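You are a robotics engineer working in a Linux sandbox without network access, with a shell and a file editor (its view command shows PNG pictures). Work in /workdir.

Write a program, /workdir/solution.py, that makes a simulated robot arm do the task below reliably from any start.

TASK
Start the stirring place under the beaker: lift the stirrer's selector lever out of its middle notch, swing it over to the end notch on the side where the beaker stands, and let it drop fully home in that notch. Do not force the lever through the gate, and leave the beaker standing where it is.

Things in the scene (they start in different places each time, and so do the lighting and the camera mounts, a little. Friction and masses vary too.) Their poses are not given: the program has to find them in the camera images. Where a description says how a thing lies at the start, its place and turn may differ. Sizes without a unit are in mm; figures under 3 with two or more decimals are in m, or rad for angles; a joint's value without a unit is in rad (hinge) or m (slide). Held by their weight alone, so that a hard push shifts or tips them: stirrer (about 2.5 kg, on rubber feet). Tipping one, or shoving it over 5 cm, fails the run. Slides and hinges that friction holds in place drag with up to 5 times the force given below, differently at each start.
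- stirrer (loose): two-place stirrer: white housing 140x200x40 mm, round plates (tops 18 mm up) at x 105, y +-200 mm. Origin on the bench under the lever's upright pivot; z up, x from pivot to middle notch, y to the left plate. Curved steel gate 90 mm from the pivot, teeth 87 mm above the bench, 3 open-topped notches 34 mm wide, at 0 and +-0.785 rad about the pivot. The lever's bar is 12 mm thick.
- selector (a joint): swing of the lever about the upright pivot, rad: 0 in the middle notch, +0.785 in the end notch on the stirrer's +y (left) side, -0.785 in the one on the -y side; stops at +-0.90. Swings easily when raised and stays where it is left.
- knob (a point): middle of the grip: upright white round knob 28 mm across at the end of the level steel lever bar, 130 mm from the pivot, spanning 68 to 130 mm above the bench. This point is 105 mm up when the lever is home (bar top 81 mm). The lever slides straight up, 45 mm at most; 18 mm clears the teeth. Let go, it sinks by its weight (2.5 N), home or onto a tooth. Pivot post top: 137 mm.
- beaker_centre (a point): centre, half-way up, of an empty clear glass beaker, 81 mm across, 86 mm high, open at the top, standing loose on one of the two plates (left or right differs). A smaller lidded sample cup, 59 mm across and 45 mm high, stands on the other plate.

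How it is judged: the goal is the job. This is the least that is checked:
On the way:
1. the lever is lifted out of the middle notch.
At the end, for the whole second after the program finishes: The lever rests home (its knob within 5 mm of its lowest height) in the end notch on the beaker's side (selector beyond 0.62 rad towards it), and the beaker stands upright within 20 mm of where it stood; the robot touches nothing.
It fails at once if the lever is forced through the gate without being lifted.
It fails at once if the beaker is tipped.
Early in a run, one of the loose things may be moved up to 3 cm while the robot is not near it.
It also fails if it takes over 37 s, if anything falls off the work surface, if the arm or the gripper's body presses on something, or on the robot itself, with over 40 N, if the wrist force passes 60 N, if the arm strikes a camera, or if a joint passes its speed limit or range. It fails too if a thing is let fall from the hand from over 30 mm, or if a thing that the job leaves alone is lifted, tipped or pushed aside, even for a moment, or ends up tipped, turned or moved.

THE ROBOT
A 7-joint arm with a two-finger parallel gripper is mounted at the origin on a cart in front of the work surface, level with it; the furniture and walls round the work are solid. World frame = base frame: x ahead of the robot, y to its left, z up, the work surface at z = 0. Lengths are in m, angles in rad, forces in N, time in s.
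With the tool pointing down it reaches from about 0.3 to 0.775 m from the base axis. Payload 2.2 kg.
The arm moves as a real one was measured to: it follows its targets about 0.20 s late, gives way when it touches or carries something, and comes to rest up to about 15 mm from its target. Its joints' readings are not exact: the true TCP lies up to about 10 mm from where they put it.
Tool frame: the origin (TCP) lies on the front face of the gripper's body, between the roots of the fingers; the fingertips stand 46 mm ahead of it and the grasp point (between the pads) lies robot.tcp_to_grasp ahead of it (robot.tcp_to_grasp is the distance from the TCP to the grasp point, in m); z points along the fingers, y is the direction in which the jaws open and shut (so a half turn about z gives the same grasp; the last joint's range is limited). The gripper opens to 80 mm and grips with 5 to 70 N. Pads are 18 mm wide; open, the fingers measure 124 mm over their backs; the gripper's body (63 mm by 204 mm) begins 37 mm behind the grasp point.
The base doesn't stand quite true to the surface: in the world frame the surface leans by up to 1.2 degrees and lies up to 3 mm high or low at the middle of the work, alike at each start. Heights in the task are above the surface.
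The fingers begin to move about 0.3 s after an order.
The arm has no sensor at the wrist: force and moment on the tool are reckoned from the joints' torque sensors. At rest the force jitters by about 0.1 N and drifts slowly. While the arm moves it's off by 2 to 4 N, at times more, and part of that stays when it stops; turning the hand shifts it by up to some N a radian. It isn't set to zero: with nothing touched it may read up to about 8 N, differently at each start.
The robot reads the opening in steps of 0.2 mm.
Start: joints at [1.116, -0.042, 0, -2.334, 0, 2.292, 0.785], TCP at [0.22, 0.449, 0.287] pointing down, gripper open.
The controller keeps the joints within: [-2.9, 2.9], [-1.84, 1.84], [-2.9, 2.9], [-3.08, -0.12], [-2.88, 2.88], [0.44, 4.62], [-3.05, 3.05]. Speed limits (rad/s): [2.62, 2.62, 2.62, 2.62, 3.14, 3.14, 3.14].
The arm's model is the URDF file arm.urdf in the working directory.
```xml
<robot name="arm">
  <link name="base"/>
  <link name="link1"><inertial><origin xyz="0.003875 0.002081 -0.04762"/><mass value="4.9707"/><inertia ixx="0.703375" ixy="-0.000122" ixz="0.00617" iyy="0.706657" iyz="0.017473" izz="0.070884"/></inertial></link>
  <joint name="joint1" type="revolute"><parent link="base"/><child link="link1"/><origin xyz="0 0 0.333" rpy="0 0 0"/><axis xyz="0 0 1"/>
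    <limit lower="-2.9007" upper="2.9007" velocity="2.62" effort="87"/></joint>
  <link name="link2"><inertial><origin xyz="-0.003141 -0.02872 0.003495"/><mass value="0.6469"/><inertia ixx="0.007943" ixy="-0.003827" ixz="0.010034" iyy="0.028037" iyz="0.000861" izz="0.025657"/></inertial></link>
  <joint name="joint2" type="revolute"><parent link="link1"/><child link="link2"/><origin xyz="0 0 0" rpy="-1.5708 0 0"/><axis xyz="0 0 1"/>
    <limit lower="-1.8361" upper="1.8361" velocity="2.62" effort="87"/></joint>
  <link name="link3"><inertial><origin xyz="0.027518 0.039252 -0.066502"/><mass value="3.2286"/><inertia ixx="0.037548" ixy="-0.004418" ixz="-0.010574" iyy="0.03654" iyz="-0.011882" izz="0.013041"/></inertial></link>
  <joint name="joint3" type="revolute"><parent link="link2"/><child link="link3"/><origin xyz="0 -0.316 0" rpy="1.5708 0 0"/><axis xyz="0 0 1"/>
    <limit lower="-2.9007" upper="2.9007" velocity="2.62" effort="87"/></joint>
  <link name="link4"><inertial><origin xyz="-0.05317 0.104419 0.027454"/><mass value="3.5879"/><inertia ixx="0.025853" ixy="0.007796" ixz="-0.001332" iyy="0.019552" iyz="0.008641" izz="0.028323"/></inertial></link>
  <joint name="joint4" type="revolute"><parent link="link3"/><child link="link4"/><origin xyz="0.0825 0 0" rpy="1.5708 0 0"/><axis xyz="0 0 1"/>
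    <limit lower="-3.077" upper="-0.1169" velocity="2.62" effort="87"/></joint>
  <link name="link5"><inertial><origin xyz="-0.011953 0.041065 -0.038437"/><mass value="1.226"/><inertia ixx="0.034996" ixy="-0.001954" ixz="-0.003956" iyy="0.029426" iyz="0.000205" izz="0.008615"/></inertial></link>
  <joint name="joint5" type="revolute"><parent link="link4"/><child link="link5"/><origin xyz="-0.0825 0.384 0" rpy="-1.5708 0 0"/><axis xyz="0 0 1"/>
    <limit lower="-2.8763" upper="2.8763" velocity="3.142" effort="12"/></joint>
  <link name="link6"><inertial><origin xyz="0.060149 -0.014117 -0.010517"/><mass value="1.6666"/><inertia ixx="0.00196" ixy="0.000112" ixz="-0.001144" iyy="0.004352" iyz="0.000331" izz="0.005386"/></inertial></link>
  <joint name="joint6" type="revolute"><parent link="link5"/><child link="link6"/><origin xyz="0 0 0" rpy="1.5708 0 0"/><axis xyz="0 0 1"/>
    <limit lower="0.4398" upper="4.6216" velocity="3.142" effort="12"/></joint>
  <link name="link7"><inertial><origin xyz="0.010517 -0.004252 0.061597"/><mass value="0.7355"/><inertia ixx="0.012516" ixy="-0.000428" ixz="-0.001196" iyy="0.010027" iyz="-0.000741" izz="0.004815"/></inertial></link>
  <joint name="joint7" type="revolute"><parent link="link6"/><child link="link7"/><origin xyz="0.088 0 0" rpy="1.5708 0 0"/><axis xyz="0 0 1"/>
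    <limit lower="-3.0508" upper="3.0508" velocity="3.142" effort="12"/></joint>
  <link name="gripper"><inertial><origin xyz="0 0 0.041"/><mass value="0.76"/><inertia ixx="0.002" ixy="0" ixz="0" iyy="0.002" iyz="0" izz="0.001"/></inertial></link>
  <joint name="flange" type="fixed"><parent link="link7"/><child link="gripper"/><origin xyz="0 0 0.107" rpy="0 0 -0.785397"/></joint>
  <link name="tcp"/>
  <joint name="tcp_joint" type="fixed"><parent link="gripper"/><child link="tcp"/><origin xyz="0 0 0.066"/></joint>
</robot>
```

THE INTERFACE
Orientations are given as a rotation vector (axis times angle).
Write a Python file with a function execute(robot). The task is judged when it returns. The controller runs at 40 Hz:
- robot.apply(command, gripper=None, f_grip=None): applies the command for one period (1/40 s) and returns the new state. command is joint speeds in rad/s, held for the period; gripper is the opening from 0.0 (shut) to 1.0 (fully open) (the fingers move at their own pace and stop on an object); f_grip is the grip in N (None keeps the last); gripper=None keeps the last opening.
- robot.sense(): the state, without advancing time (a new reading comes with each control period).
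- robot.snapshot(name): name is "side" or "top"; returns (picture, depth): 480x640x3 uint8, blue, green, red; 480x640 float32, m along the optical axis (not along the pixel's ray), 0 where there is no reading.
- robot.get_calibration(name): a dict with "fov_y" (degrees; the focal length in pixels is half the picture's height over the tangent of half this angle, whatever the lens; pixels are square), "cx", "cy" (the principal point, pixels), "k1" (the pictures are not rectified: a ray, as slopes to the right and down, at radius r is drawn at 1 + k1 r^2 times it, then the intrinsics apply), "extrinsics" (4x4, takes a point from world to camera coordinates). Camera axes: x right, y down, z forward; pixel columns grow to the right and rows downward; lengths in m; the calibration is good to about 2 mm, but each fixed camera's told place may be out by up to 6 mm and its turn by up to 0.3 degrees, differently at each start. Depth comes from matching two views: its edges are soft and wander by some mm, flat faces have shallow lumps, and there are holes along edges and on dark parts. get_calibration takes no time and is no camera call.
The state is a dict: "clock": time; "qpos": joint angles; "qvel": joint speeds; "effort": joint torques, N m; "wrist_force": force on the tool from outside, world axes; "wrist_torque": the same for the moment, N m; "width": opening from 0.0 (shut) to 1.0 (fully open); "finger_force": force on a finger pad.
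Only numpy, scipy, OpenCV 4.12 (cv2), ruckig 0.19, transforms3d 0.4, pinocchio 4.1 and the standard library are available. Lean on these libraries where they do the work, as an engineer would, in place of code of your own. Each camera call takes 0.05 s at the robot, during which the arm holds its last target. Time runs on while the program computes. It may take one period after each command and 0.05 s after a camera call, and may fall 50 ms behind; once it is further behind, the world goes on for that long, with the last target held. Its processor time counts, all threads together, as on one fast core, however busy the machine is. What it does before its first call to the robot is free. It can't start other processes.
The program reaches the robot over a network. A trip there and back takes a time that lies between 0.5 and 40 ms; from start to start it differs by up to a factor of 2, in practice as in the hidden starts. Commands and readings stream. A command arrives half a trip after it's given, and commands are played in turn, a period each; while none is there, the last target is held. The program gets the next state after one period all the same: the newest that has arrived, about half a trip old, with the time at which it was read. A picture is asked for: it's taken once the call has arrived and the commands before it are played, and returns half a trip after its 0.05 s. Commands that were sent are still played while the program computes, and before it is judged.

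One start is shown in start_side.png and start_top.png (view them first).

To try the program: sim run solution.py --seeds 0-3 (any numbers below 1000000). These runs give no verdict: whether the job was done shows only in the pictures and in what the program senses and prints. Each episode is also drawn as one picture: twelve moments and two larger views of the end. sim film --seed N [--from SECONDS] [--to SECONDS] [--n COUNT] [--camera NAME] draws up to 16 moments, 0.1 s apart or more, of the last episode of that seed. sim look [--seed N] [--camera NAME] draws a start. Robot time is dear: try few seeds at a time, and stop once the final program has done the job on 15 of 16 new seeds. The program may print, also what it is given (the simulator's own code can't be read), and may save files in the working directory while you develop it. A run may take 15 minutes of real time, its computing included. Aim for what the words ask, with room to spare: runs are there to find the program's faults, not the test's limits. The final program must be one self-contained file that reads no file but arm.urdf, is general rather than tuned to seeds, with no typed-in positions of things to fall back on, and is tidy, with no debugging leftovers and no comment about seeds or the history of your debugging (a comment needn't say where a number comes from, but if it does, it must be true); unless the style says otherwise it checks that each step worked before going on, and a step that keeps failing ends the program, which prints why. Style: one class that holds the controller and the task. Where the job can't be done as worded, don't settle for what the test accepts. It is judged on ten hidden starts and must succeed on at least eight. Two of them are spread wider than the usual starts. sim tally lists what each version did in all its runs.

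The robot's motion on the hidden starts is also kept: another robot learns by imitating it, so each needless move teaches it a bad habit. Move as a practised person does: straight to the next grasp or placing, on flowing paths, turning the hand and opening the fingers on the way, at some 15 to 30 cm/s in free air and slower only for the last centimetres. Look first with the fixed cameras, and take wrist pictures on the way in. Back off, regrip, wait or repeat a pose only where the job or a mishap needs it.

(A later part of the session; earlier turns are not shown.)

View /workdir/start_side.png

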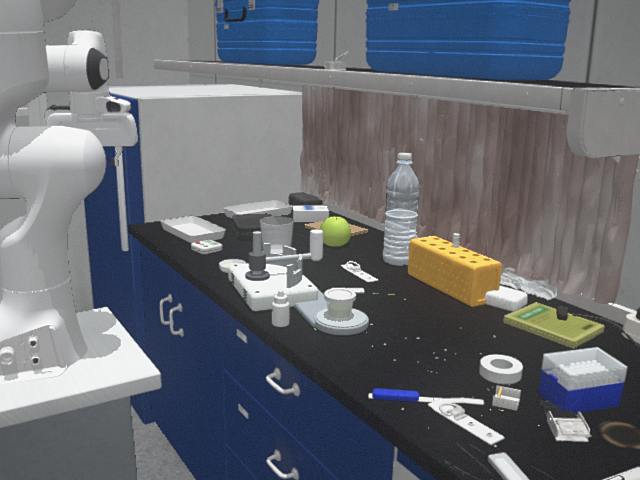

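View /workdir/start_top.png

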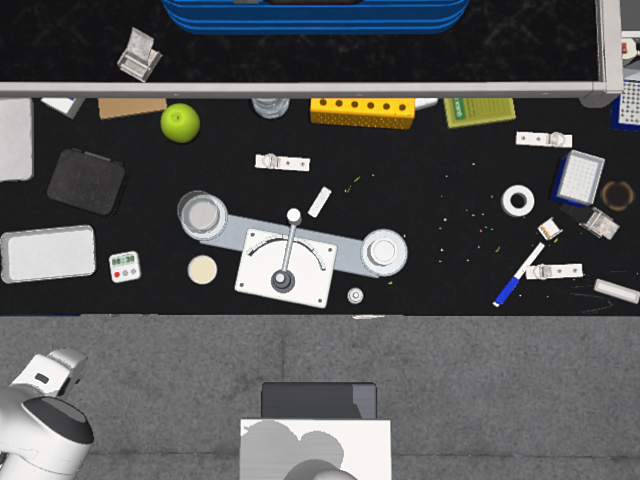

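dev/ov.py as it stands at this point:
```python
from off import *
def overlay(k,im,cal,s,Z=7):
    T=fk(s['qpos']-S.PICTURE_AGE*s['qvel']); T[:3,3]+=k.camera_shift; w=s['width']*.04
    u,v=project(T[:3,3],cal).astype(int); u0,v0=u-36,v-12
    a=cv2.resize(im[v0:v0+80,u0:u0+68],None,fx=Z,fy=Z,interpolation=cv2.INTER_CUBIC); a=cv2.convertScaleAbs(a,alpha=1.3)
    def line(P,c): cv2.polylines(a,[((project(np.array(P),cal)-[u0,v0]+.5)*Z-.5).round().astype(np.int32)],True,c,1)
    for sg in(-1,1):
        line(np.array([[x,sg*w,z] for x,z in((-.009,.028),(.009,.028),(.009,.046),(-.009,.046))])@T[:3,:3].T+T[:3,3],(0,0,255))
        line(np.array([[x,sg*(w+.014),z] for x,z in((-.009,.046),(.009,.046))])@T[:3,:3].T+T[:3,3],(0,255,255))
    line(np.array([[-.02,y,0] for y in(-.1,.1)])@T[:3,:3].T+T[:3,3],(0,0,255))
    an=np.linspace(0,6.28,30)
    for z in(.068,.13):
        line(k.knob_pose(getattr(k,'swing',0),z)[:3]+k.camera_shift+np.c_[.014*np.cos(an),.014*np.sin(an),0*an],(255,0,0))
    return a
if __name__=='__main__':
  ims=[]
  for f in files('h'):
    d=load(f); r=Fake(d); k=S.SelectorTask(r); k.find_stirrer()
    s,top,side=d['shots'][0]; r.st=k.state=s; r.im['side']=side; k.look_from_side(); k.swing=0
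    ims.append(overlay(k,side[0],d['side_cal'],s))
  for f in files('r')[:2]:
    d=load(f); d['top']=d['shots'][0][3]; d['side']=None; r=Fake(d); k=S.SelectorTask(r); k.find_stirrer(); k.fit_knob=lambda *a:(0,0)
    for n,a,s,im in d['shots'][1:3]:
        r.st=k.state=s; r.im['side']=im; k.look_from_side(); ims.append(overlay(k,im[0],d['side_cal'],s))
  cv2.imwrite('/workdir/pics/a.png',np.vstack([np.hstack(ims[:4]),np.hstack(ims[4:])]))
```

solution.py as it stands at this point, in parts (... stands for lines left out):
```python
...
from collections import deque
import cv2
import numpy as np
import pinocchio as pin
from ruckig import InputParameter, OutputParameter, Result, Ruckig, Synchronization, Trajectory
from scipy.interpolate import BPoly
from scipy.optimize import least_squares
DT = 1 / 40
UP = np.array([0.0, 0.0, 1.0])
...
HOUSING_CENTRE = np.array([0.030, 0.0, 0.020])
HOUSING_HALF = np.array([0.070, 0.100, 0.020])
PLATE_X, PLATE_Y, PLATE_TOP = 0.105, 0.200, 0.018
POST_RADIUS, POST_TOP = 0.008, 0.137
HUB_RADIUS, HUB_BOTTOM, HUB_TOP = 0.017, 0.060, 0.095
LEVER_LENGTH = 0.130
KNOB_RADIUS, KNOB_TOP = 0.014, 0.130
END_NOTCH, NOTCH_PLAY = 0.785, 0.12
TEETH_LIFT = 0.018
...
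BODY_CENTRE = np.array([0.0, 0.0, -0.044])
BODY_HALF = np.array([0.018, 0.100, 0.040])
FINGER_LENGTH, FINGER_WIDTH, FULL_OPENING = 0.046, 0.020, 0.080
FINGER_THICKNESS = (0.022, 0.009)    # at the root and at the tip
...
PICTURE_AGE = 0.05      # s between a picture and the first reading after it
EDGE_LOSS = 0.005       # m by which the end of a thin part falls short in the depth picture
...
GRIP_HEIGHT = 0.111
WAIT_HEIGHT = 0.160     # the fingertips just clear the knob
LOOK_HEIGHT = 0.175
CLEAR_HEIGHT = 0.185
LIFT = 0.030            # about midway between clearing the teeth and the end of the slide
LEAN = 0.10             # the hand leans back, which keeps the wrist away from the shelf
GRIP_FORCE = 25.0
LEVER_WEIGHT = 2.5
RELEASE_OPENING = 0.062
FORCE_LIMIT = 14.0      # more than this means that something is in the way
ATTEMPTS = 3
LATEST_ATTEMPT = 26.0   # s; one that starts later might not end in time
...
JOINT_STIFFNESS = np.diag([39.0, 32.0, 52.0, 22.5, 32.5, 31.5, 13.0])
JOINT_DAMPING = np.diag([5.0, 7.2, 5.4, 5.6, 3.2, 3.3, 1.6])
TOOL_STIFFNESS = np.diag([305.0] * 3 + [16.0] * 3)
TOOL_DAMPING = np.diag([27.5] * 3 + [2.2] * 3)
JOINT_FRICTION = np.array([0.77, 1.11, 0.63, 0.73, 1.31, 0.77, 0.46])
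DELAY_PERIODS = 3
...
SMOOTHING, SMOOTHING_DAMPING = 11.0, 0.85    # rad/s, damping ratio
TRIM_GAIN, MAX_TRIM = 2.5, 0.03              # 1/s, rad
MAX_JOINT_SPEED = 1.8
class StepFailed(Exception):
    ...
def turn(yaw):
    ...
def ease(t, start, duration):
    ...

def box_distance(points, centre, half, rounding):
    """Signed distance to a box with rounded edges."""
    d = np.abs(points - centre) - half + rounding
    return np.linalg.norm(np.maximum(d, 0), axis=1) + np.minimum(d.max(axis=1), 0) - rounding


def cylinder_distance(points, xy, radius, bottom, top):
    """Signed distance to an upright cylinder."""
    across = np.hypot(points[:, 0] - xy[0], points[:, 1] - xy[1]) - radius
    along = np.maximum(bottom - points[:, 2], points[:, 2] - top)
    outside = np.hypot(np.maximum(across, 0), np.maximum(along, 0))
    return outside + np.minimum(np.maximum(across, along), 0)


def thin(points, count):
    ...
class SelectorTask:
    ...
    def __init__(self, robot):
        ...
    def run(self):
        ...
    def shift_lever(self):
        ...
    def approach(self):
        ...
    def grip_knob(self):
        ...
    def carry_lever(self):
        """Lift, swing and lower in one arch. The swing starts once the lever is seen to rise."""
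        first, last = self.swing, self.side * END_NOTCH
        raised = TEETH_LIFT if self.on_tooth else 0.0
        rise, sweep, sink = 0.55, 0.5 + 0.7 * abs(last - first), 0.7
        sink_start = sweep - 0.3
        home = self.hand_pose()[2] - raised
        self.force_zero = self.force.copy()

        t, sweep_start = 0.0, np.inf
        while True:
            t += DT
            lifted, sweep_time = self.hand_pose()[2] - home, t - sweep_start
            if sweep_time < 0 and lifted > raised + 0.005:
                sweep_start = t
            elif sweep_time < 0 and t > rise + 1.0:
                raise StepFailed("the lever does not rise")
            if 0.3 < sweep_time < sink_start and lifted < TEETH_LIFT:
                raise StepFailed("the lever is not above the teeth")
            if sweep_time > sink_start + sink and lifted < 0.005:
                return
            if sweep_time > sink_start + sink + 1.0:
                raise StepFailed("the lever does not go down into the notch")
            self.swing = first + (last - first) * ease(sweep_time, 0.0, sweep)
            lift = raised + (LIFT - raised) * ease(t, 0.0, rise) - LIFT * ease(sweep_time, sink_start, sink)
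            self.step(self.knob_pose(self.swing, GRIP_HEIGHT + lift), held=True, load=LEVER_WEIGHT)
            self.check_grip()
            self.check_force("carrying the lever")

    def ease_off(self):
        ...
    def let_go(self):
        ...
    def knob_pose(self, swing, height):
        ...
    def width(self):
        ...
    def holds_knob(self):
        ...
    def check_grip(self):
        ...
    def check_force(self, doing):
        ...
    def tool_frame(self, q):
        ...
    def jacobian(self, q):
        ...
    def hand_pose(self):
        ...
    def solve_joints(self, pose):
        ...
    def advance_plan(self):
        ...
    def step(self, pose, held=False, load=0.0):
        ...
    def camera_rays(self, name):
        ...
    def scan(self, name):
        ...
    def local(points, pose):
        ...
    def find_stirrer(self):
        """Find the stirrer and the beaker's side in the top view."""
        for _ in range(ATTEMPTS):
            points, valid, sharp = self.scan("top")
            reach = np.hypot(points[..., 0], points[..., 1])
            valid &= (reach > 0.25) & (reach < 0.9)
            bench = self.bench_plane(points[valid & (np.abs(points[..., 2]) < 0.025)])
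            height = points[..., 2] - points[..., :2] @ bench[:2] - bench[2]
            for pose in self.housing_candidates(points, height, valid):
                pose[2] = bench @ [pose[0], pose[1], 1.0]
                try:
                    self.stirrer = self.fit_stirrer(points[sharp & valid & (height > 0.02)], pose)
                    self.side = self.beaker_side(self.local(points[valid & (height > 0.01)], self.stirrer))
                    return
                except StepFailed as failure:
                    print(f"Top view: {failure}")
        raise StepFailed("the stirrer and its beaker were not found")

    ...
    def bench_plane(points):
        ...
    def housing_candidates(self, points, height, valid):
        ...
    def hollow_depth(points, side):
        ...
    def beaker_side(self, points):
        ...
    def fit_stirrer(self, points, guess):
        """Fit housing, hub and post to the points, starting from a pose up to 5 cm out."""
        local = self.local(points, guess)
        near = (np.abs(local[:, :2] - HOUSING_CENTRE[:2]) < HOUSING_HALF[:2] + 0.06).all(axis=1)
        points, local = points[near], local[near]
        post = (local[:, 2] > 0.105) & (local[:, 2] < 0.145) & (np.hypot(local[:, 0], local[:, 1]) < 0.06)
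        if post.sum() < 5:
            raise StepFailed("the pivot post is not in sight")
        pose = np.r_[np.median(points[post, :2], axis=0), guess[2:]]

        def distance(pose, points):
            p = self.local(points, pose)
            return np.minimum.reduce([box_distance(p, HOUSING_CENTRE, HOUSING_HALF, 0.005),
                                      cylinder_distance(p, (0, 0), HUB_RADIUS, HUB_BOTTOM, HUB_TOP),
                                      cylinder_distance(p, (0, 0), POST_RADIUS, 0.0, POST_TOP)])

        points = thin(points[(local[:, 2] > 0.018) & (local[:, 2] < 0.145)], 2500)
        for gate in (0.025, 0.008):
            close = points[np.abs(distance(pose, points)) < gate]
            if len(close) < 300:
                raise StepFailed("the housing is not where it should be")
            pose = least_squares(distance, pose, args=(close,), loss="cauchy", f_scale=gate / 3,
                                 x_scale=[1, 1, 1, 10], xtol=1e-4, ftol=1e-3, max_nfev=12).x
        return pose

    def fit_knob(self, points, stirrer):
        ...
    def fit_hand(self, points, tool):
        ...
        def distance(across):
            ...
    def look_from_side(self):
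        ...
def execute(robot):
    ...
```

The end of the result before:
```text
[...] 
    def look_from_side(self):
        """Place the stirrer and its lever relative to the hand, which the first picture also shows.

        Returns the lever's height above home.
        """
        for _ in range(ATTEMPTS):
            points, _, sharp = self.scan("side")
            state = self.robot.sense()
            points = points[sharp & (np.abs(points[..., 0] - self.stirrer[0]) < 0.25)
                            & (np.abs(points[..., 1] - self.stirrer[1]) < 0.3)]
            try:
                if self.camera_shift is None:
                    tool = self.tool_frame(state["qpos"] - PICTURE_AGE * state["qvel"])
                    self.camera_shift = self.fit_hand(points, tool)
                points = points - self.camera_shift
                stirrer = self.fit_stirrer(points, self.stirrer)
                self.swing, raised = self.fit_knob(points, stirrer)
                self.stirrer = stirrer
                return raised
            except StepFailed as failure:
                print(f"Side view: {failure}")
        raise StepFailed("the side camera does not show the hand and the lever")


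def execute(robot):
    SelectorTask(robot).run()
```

```bash
cd /workdir; python - <<'E'
s=open('solution.py').read()
for a,b in [('def cylinder_distance(points, xy, radius','def cylinder_distance(points, radius'),('to an upright cylinder.','to an upright cylinder about the origin.'),
 ('points[:, 0] - xy[0], points[:, 1] - xy[1]','points[:, 0], points[:, 1]'),('(p, (0, 0), ','(p, '),
 ('''            height = points[..., 2]''','''            height = points[..., 2]'''),
 ('''        local = self.local(points, guess)
''','''        local = self.local(points, guess)
'''),("once the lever is seen to rise","once the hand has begun to rise")]:
    assert a in s,a; s=s.replace(a,b)
open('solution.py','w').write(s)
E
sim run solution.py --seeds 100-107
```

```text
seed 100: ran (8.37 s, 0.12 s of it while the program computed)
  peaks (forces smoothed over 0.04 s; joint_speed as a share of its limit): {'wrist_N': 4.05, 'joint_speed': 0.38}
  printed:
    Done: the lever is at -0.82 rad, home; the beaker is on the right
seed 101: ran (8.27 s, 0.13 s of it while the program computed)
  peaks (forces smoothed over 0.04 s; joint_speed as a share of its limit): {'wrist_N': 4.5, 'joint_speed': 0.38}
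  printed:
    Done: the lever is at +0.75 rad, home; the beaker is on the left
seed 102: ran (8.51 s, 0.12 s of it while the program computed)
  peaks (forces smoothed over 0.04 s; joint_speed as a share of its limit): {'wrist_N': 4.04, 'joint_speed': 0.37}
  printed:
    Done: the lever is at -0.81 rad, home; the beaker is on the right
seed 103: ran (8.67 s, 0.13 s of it while the program computed)
  peaks (forces smoothed over 0.04 s; joint_speed as a share of its limit): {'wrist_N': 3.99, 'joint_speed': 0.4}
  printed:
    Done: the lever is at +0.75 rad, home; the beaker is on the left
seed 104: ran (8.59 s, 0.11 s of it while the program computed)
  peaks (forces smoothed over 0.04 s; joint_speed as a share of its limit): {'wrist_N': 4.35, 'joint_speed': 0.4}
  printed:
    Done: the lever is at +0.79 rad, home; the beaker is on the left
seed 105: ran (8.7 s, 0.12 s of it while the program computed)
  peaks (forces smoothed over 0.04 s; joint_speed as a share of its limit): {'wrist_N': 7.87, 'joint_speed': 0.37}
  printed:
    Done: the lever is at -0.82 rad, home; the beaker is on the right
seed 106: ran (8.69 s, 0.11 s of it while the program computed)
  peaks (forces smoothed over 0.04 s; joint_speed as a share of its limit): {'wrist_N': 4.61, 'joint_speed': 0.39}
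  printed:
    Done: the lever is at +0.79 rad, home; the beaker is on the left
seed 107: ran (8.77 s, 0.12 s of it while the program computed)
  peaks (forces smoothed over 0.04 s; joint_speed as a share of its limit): {'wrist_N': 4.74, 'joint_speed': 0.36}
  printed:
    Done: the lever is at +0.78 rad, home; the beaker is on the left
seed 100 drawn, picture: /workdir/pics/film_24_100.png
seed 101 drawn, picture: /workdir/pics/film_24_101.png
seed 102 drawn, picture: /workdir/pics/film_24_102.png
seed 103 drawn, picture: /workdir/pics/film_24_103.png
seed 104 drawn, picture: /workdir/pics/film_24_104.png
seed 105 drawn, picture: /workdir/pics/film_24_105.png
seed 106 drawn, picture: /workdir/pics/film_24_106.png
seed 107 drawn, picture: /workdir/pics/film_24_107.png
8 run
```

```bash
cd /workdir; cat > dev/ends.py <<'E'
import cv2,sys,glob,numpy as np
ims=[]
for s in range(int(sys.argv[1]),int(sys.argv[2])+1):
    im=cv2.imread(sorted(glob.glob(f'/workdir/pics/film_*_{s}.png'))[-1])
    a=cv2.resize(im[675+140:675+340,600+180:600+440],None,fx=2.3,fy=2.3,interpolation=cv2.INTER_CUBIC)
    b=cv2.resize(im[675+110:675+310,130:490],(int(360*1.15),230)); c=cv2.resize(im[70:170,75:255],(b.shape[1],230),interpolation=cv2.INTER_CUBIC)
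    t=np.hstack([a,np.vstack([c,b])[:a.shape[0]]]); cv2.putText(t,str(s),(5,25),0,.9,(0,255,255),2); ims.append(t)
cv2.imwrite('/workdir/pics/a.png',np.vstack([np.hstack(ims[i:i+2]) for i in range(0,len(ims),2)]))
E
python dev/ends.py 100 107
```

View /workdir/pics/a.png

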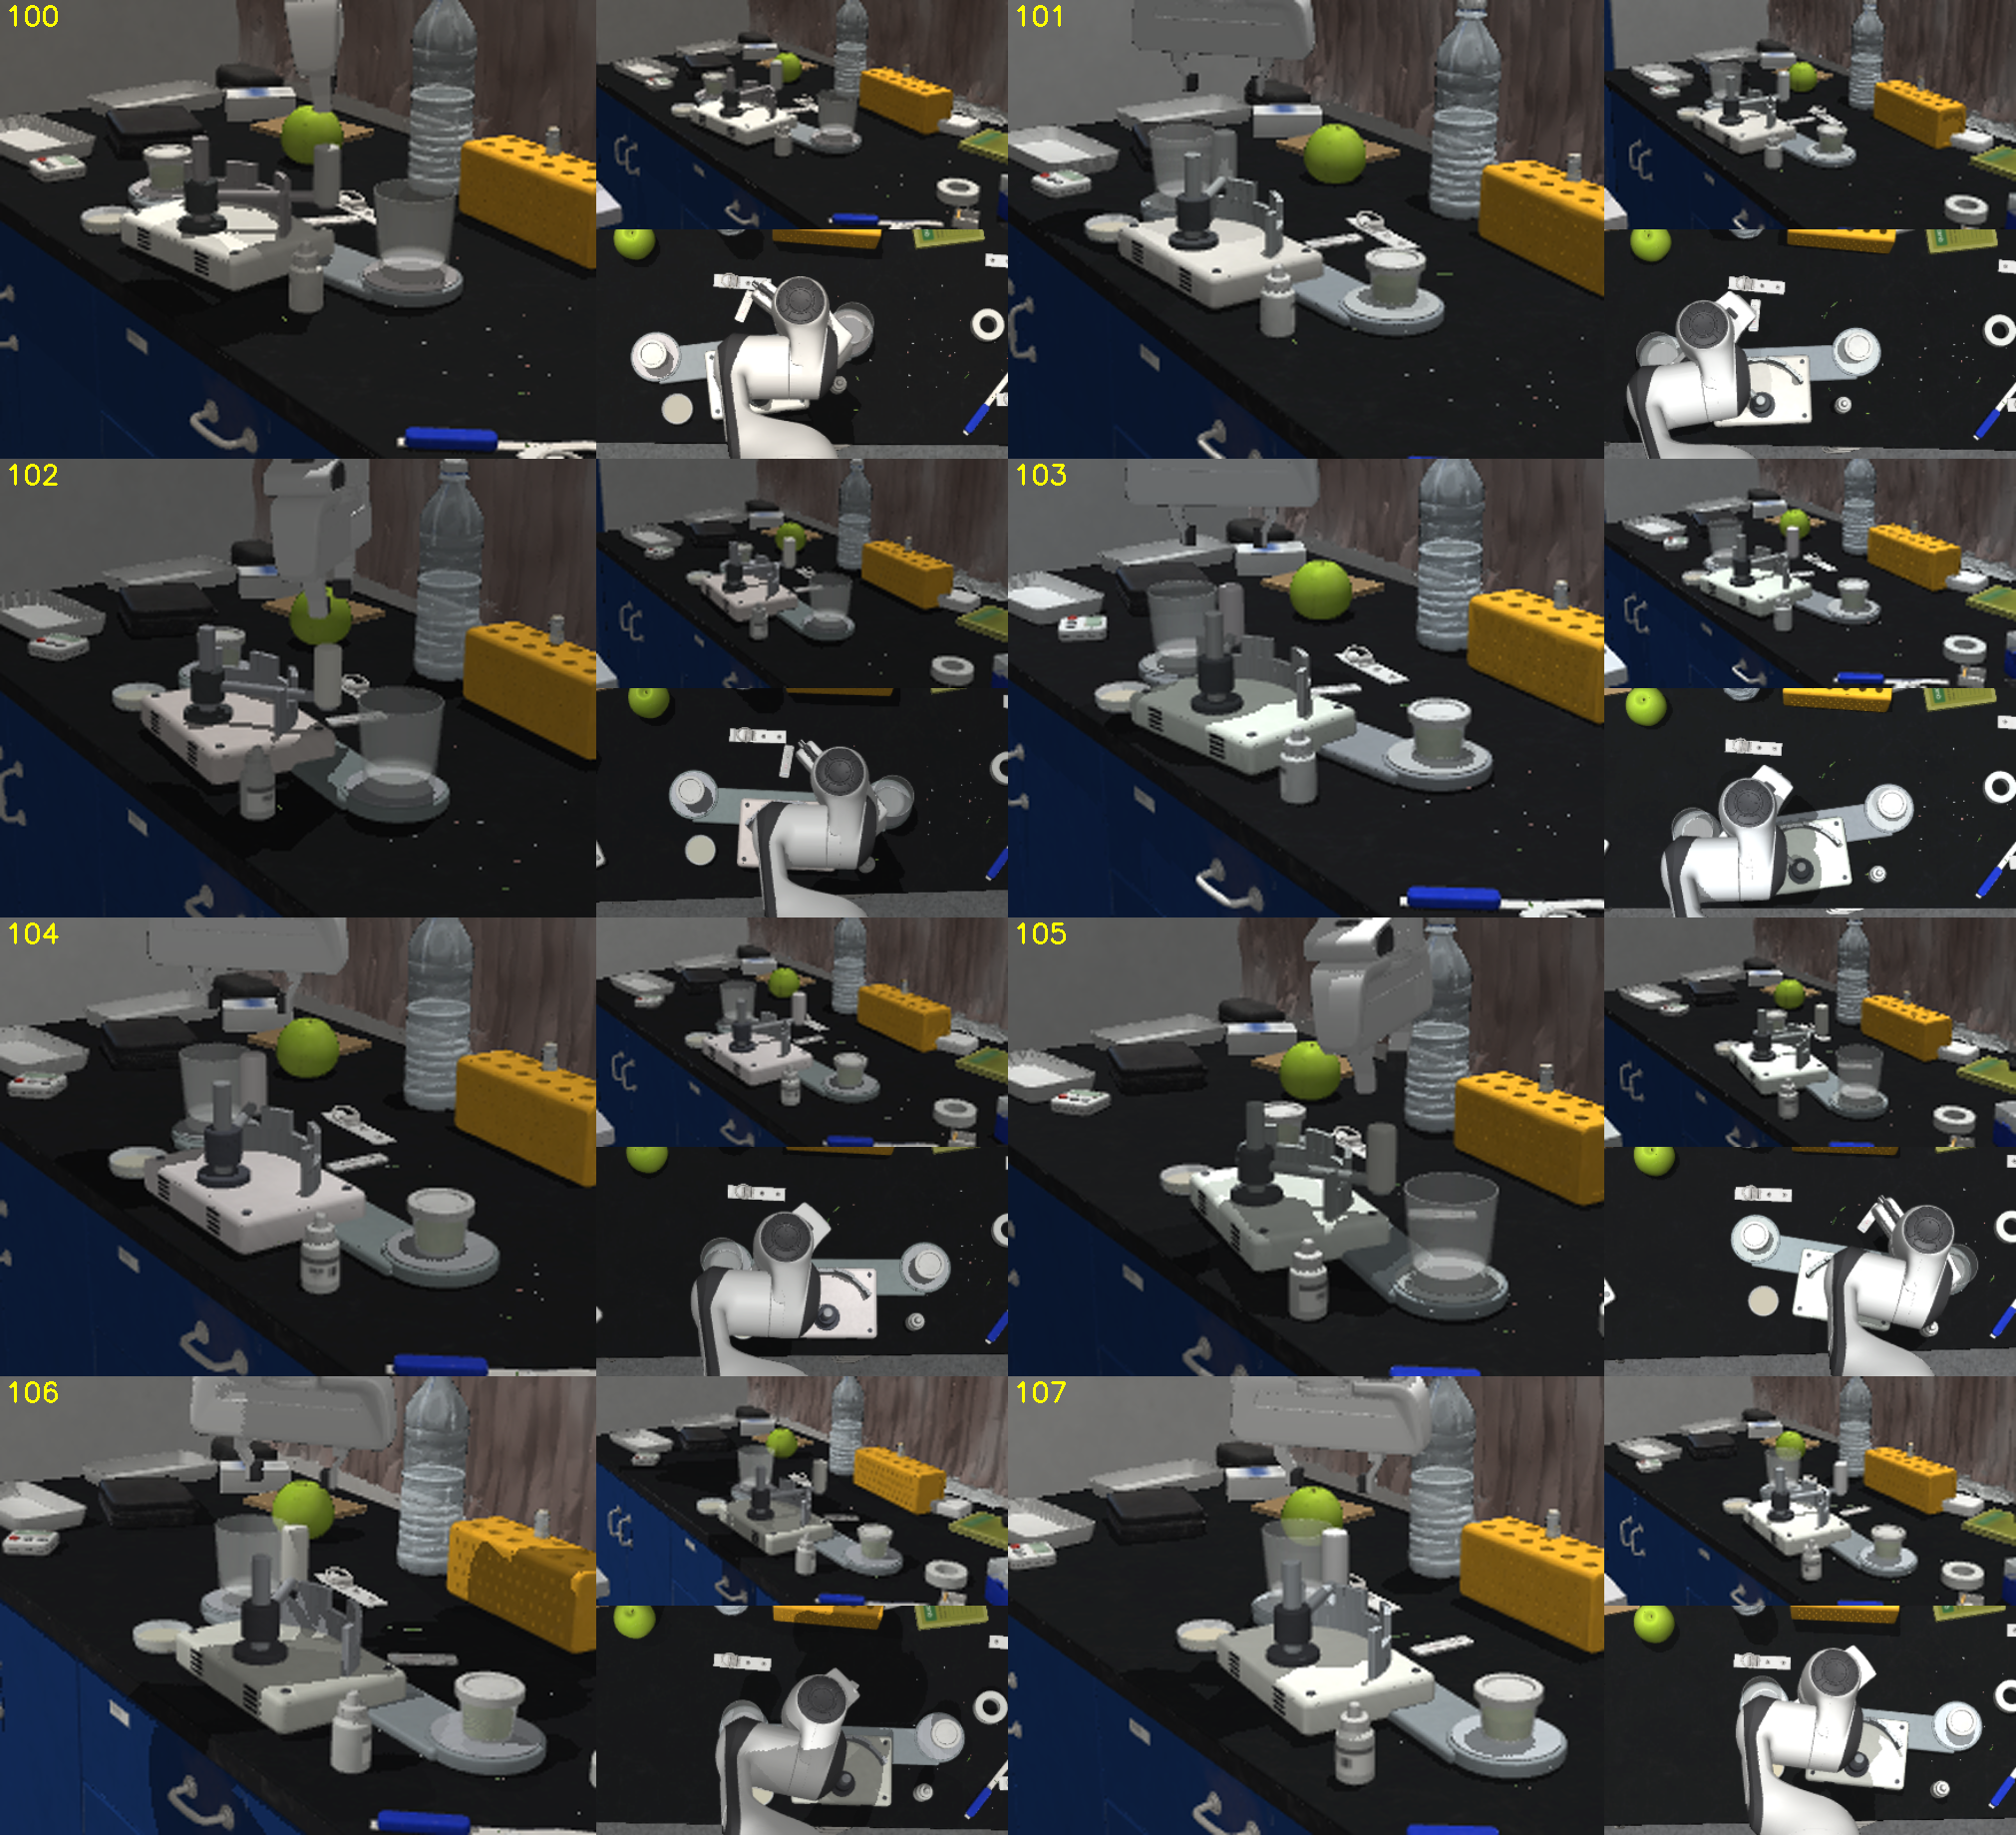

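```bash
cd /workdir; sim run solution.py --seeds 108-115 | grep -v drawn; python dev/ends.py 108 115; sim tally
```

View /workdir/pics/a.png

```text
seed 108: ran (8.74 s, 0.13 s of it while the program computed)
  peaks (forces smoothed over 0.04 s; joint_speed as a share of its limit): {'wrist_N': 4.96, 'joint_speed': 0.38}
  printed:
    Done: the lever is at +0.78 rad, home; the beaker is on the left
seed 109: ran (8.44 s, 0.13 s of it while the program computed)
  peaks (forces smoothed over 0.04 s; joint_speed as a share of its limit): {'wrist_N': 5.43, 'joint_speed': 0.4}
  printed:
    Done: the lever is at +0.76 rad, home; the beaker is on the left
seed 110: ran (8.22 s, 0.12 s of it while the program computed)
  peaks (forces smoothed over 0.04 s; joint_speed as a share of its limit): {'wrist_N': 6.55, 'joint_speed': 0.38}
  printed:
    Done: the lever is at -0.79 rad, home; the beaker is on the right
seed 111: ran (8.76 s, 0.12 s of it while the program computed)
  peaks (forces smoothed over 0.04 s; joint_speed as a share of its limit): {'wrist_N': 4.48, 'joint_speed': 0.4}
  printed:
    Done: the lever is at +0.79 rad, home; the beaker is on the left
seed 112: ran (8.37 s, 0.11 s of it while the program computed)
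  peaks (forces smoothed over 0.04 s; joint_speed as a share of its limit): {'wrist_N': 4.05, 'joint_speed': 0.37}
  printed:
    Done: the lever is at +0.77 rad, home; the beaker is on the left
seed 113: ran (8.57 s, 0.11 s of it while the program computed)
  peaks (forces smoothed over 0.04 s; joint_speed as a share of its limit): {'wrist_N': 6.36, 'joint_speed': 0.37}
  printed:
    Done: the lever is at -0.78 rad, home; the beaker is on the right
seed 114: ran (8.73 s, 0.1 s of it while the program computed)
  peaks (forces smoothed over 0.04 s; joint_speed as a share of its limit): {'wrist_N': 4.68, 'joint_speed': 0.38}
  printed:
    Done: the lever is at +0.77 rad, home; the beaker is on the left
seed 115: ran (8.39 s, 0.11 s of it while the program computed)
  peaks (forces smoothed over 0.04 s; joint_speed as a share of its limit): {'wrist_N': 5.42, 'joint_speed': 0.36}
  printed:
    Done: the lever is at +0.83 rad, home; the beaker is on the left
8 run
version 1, dev/cap.py: 4 runs, on seeds 0-3; peak wrist force 0 N, highest fall 0 mm, largest shift of a thing to be left alone 0 mm
version 2, dev/hov.py: 4 runs, on seeds 4-7; peak wrist force 1 N, highest fall 0 mm, largest shift of a thing to be left alone 0 mm
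version 3, dev/logged.py: 2 runs, on seeds 8-9; peak wrist force 13 N, highest fall 0 mm, largest shift of a thing to be left alone 0 mm
version 4, dev/logged.py: 4 runs, on seeds 10-13; peak wrist force 5 N, highest fall 0 mm, largest shift of a thing to be left alone 0 mm
version 5, dev/logged.py: 1 runs, on seeds 20; peak wrist force 15 N, highest fall 0 mm, largest shift of a thing to be left alone 0 mm
version 6, dev/logged.py: 1 runs, on seeds 21; peak wrist force 6 N, highest fall 0 mm, largest shift of a thing to be left alone 0 mm
version 7, solution.py as it stands: 16 runs, on seeds 100-115; peak wrist force 8 N, highest fall 0 mm, largest shift of a thing to be left alone 0 mm
```

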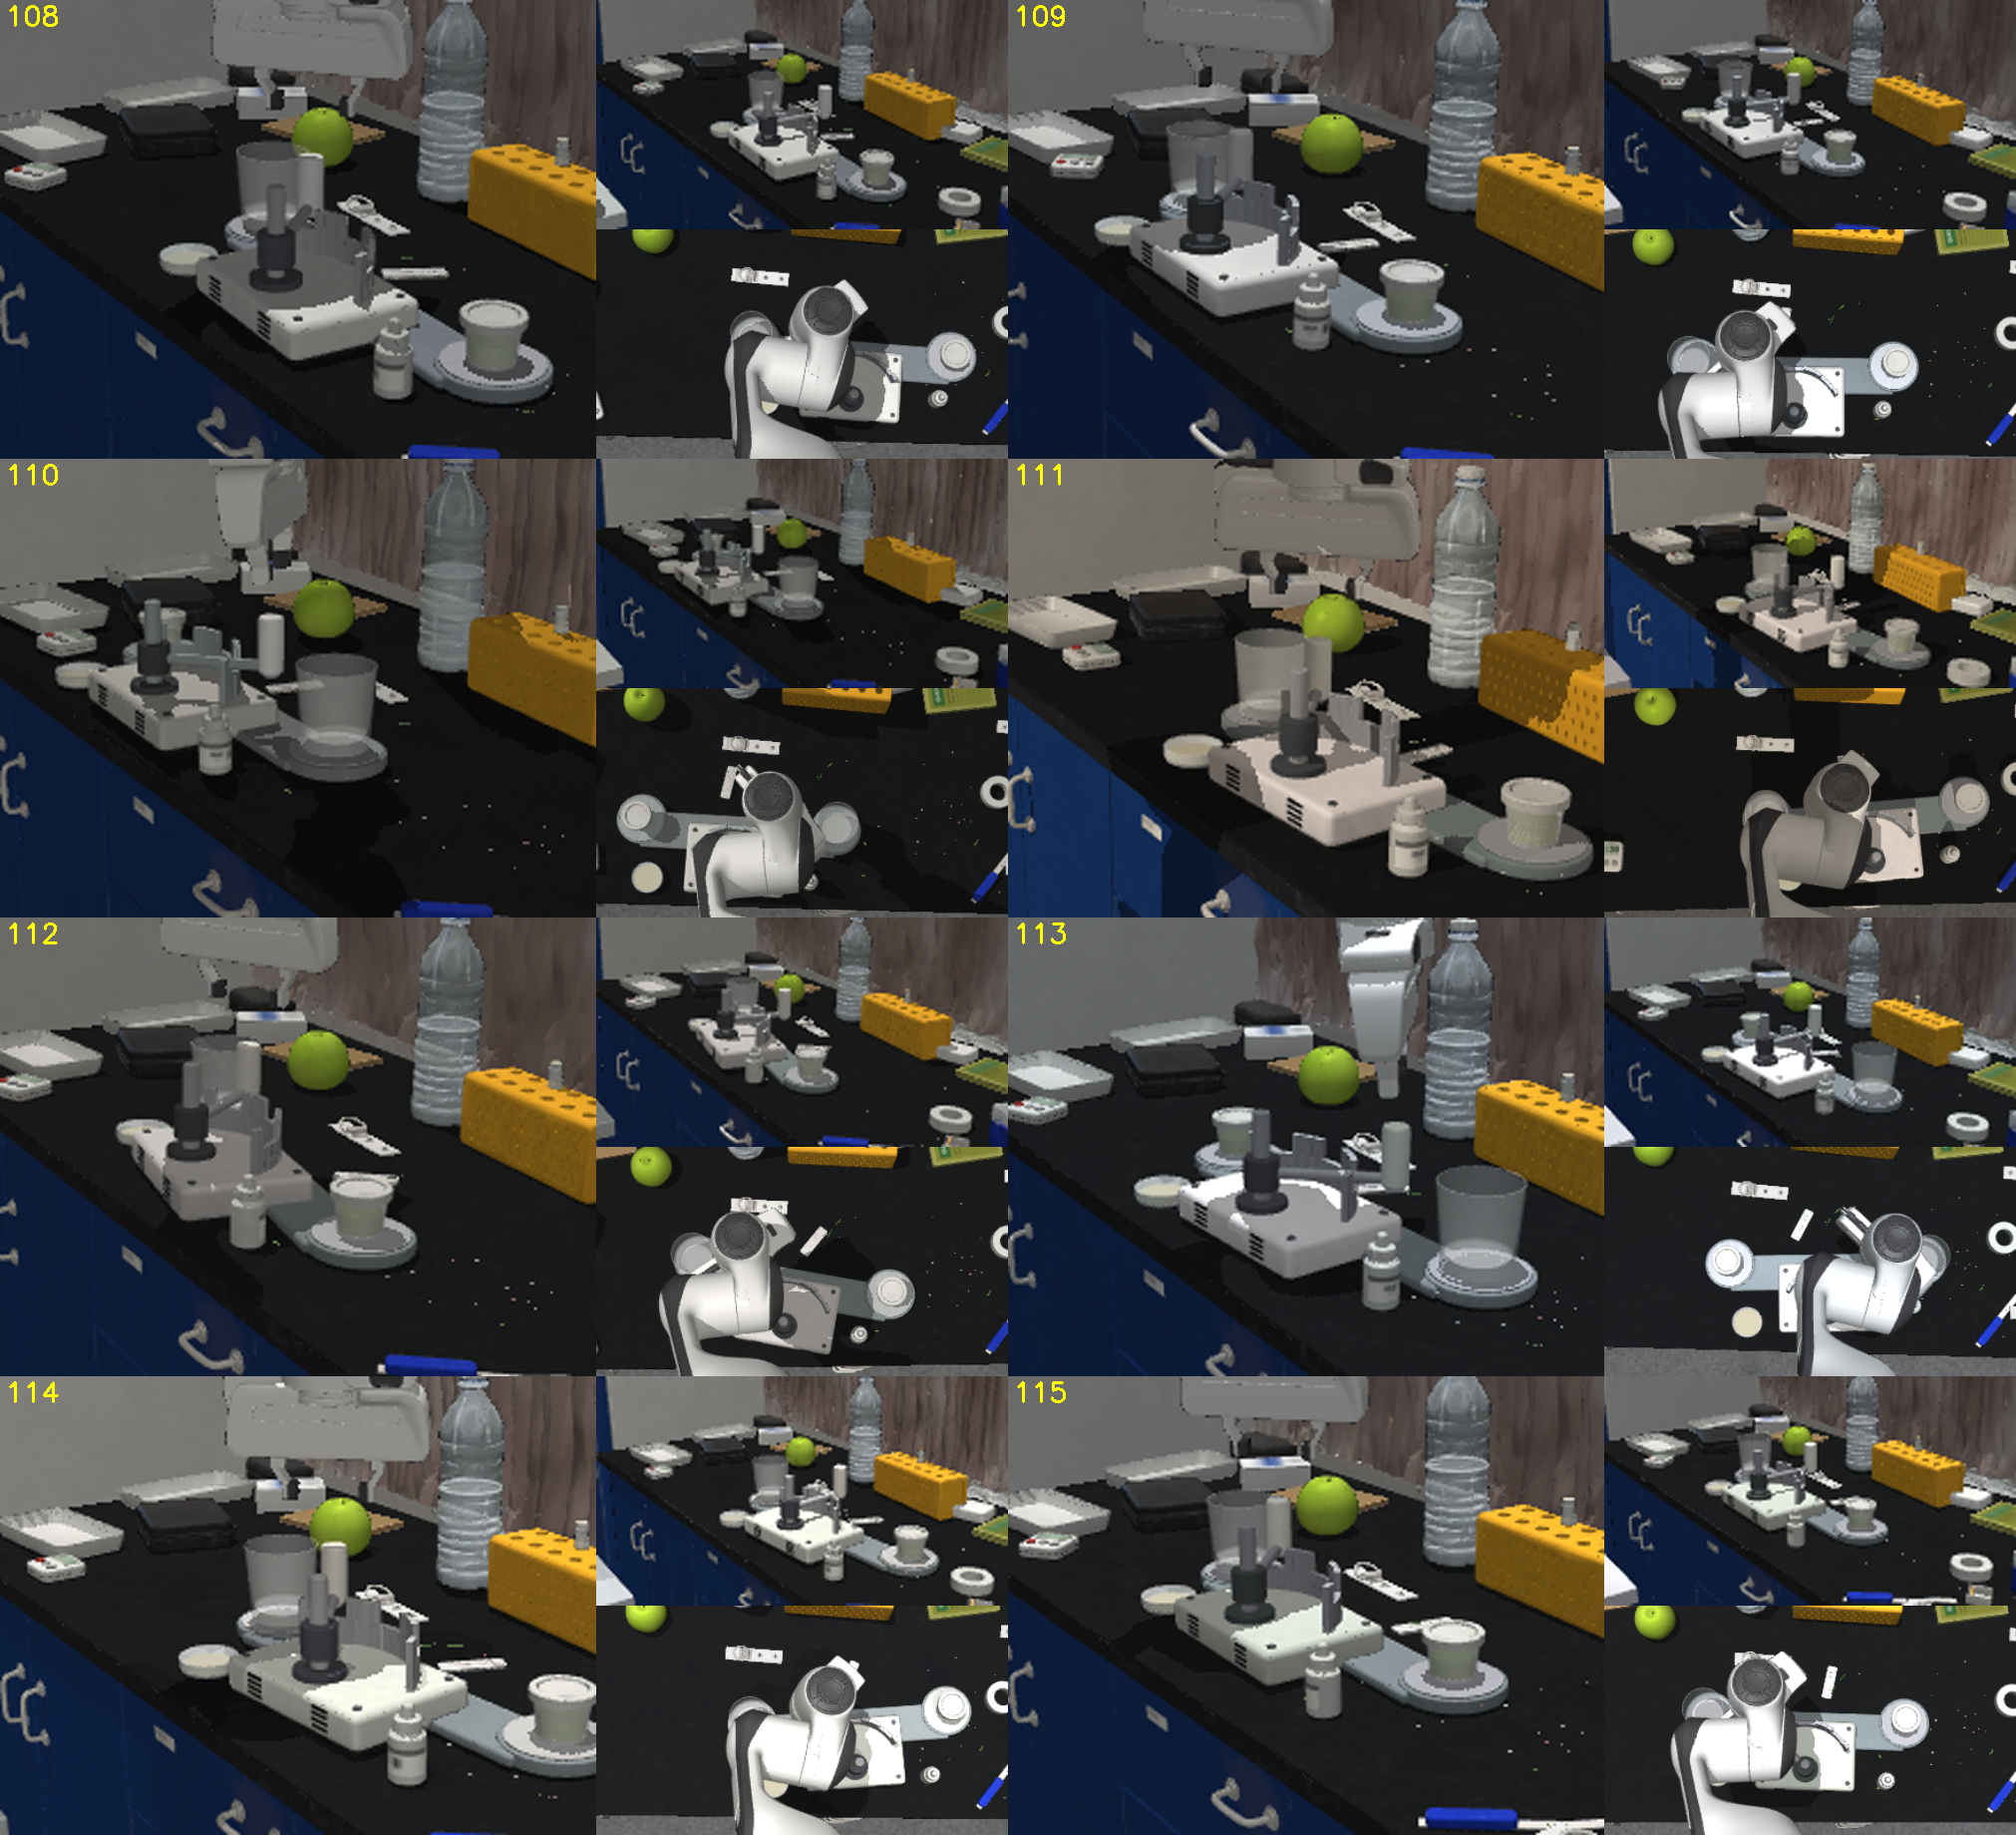

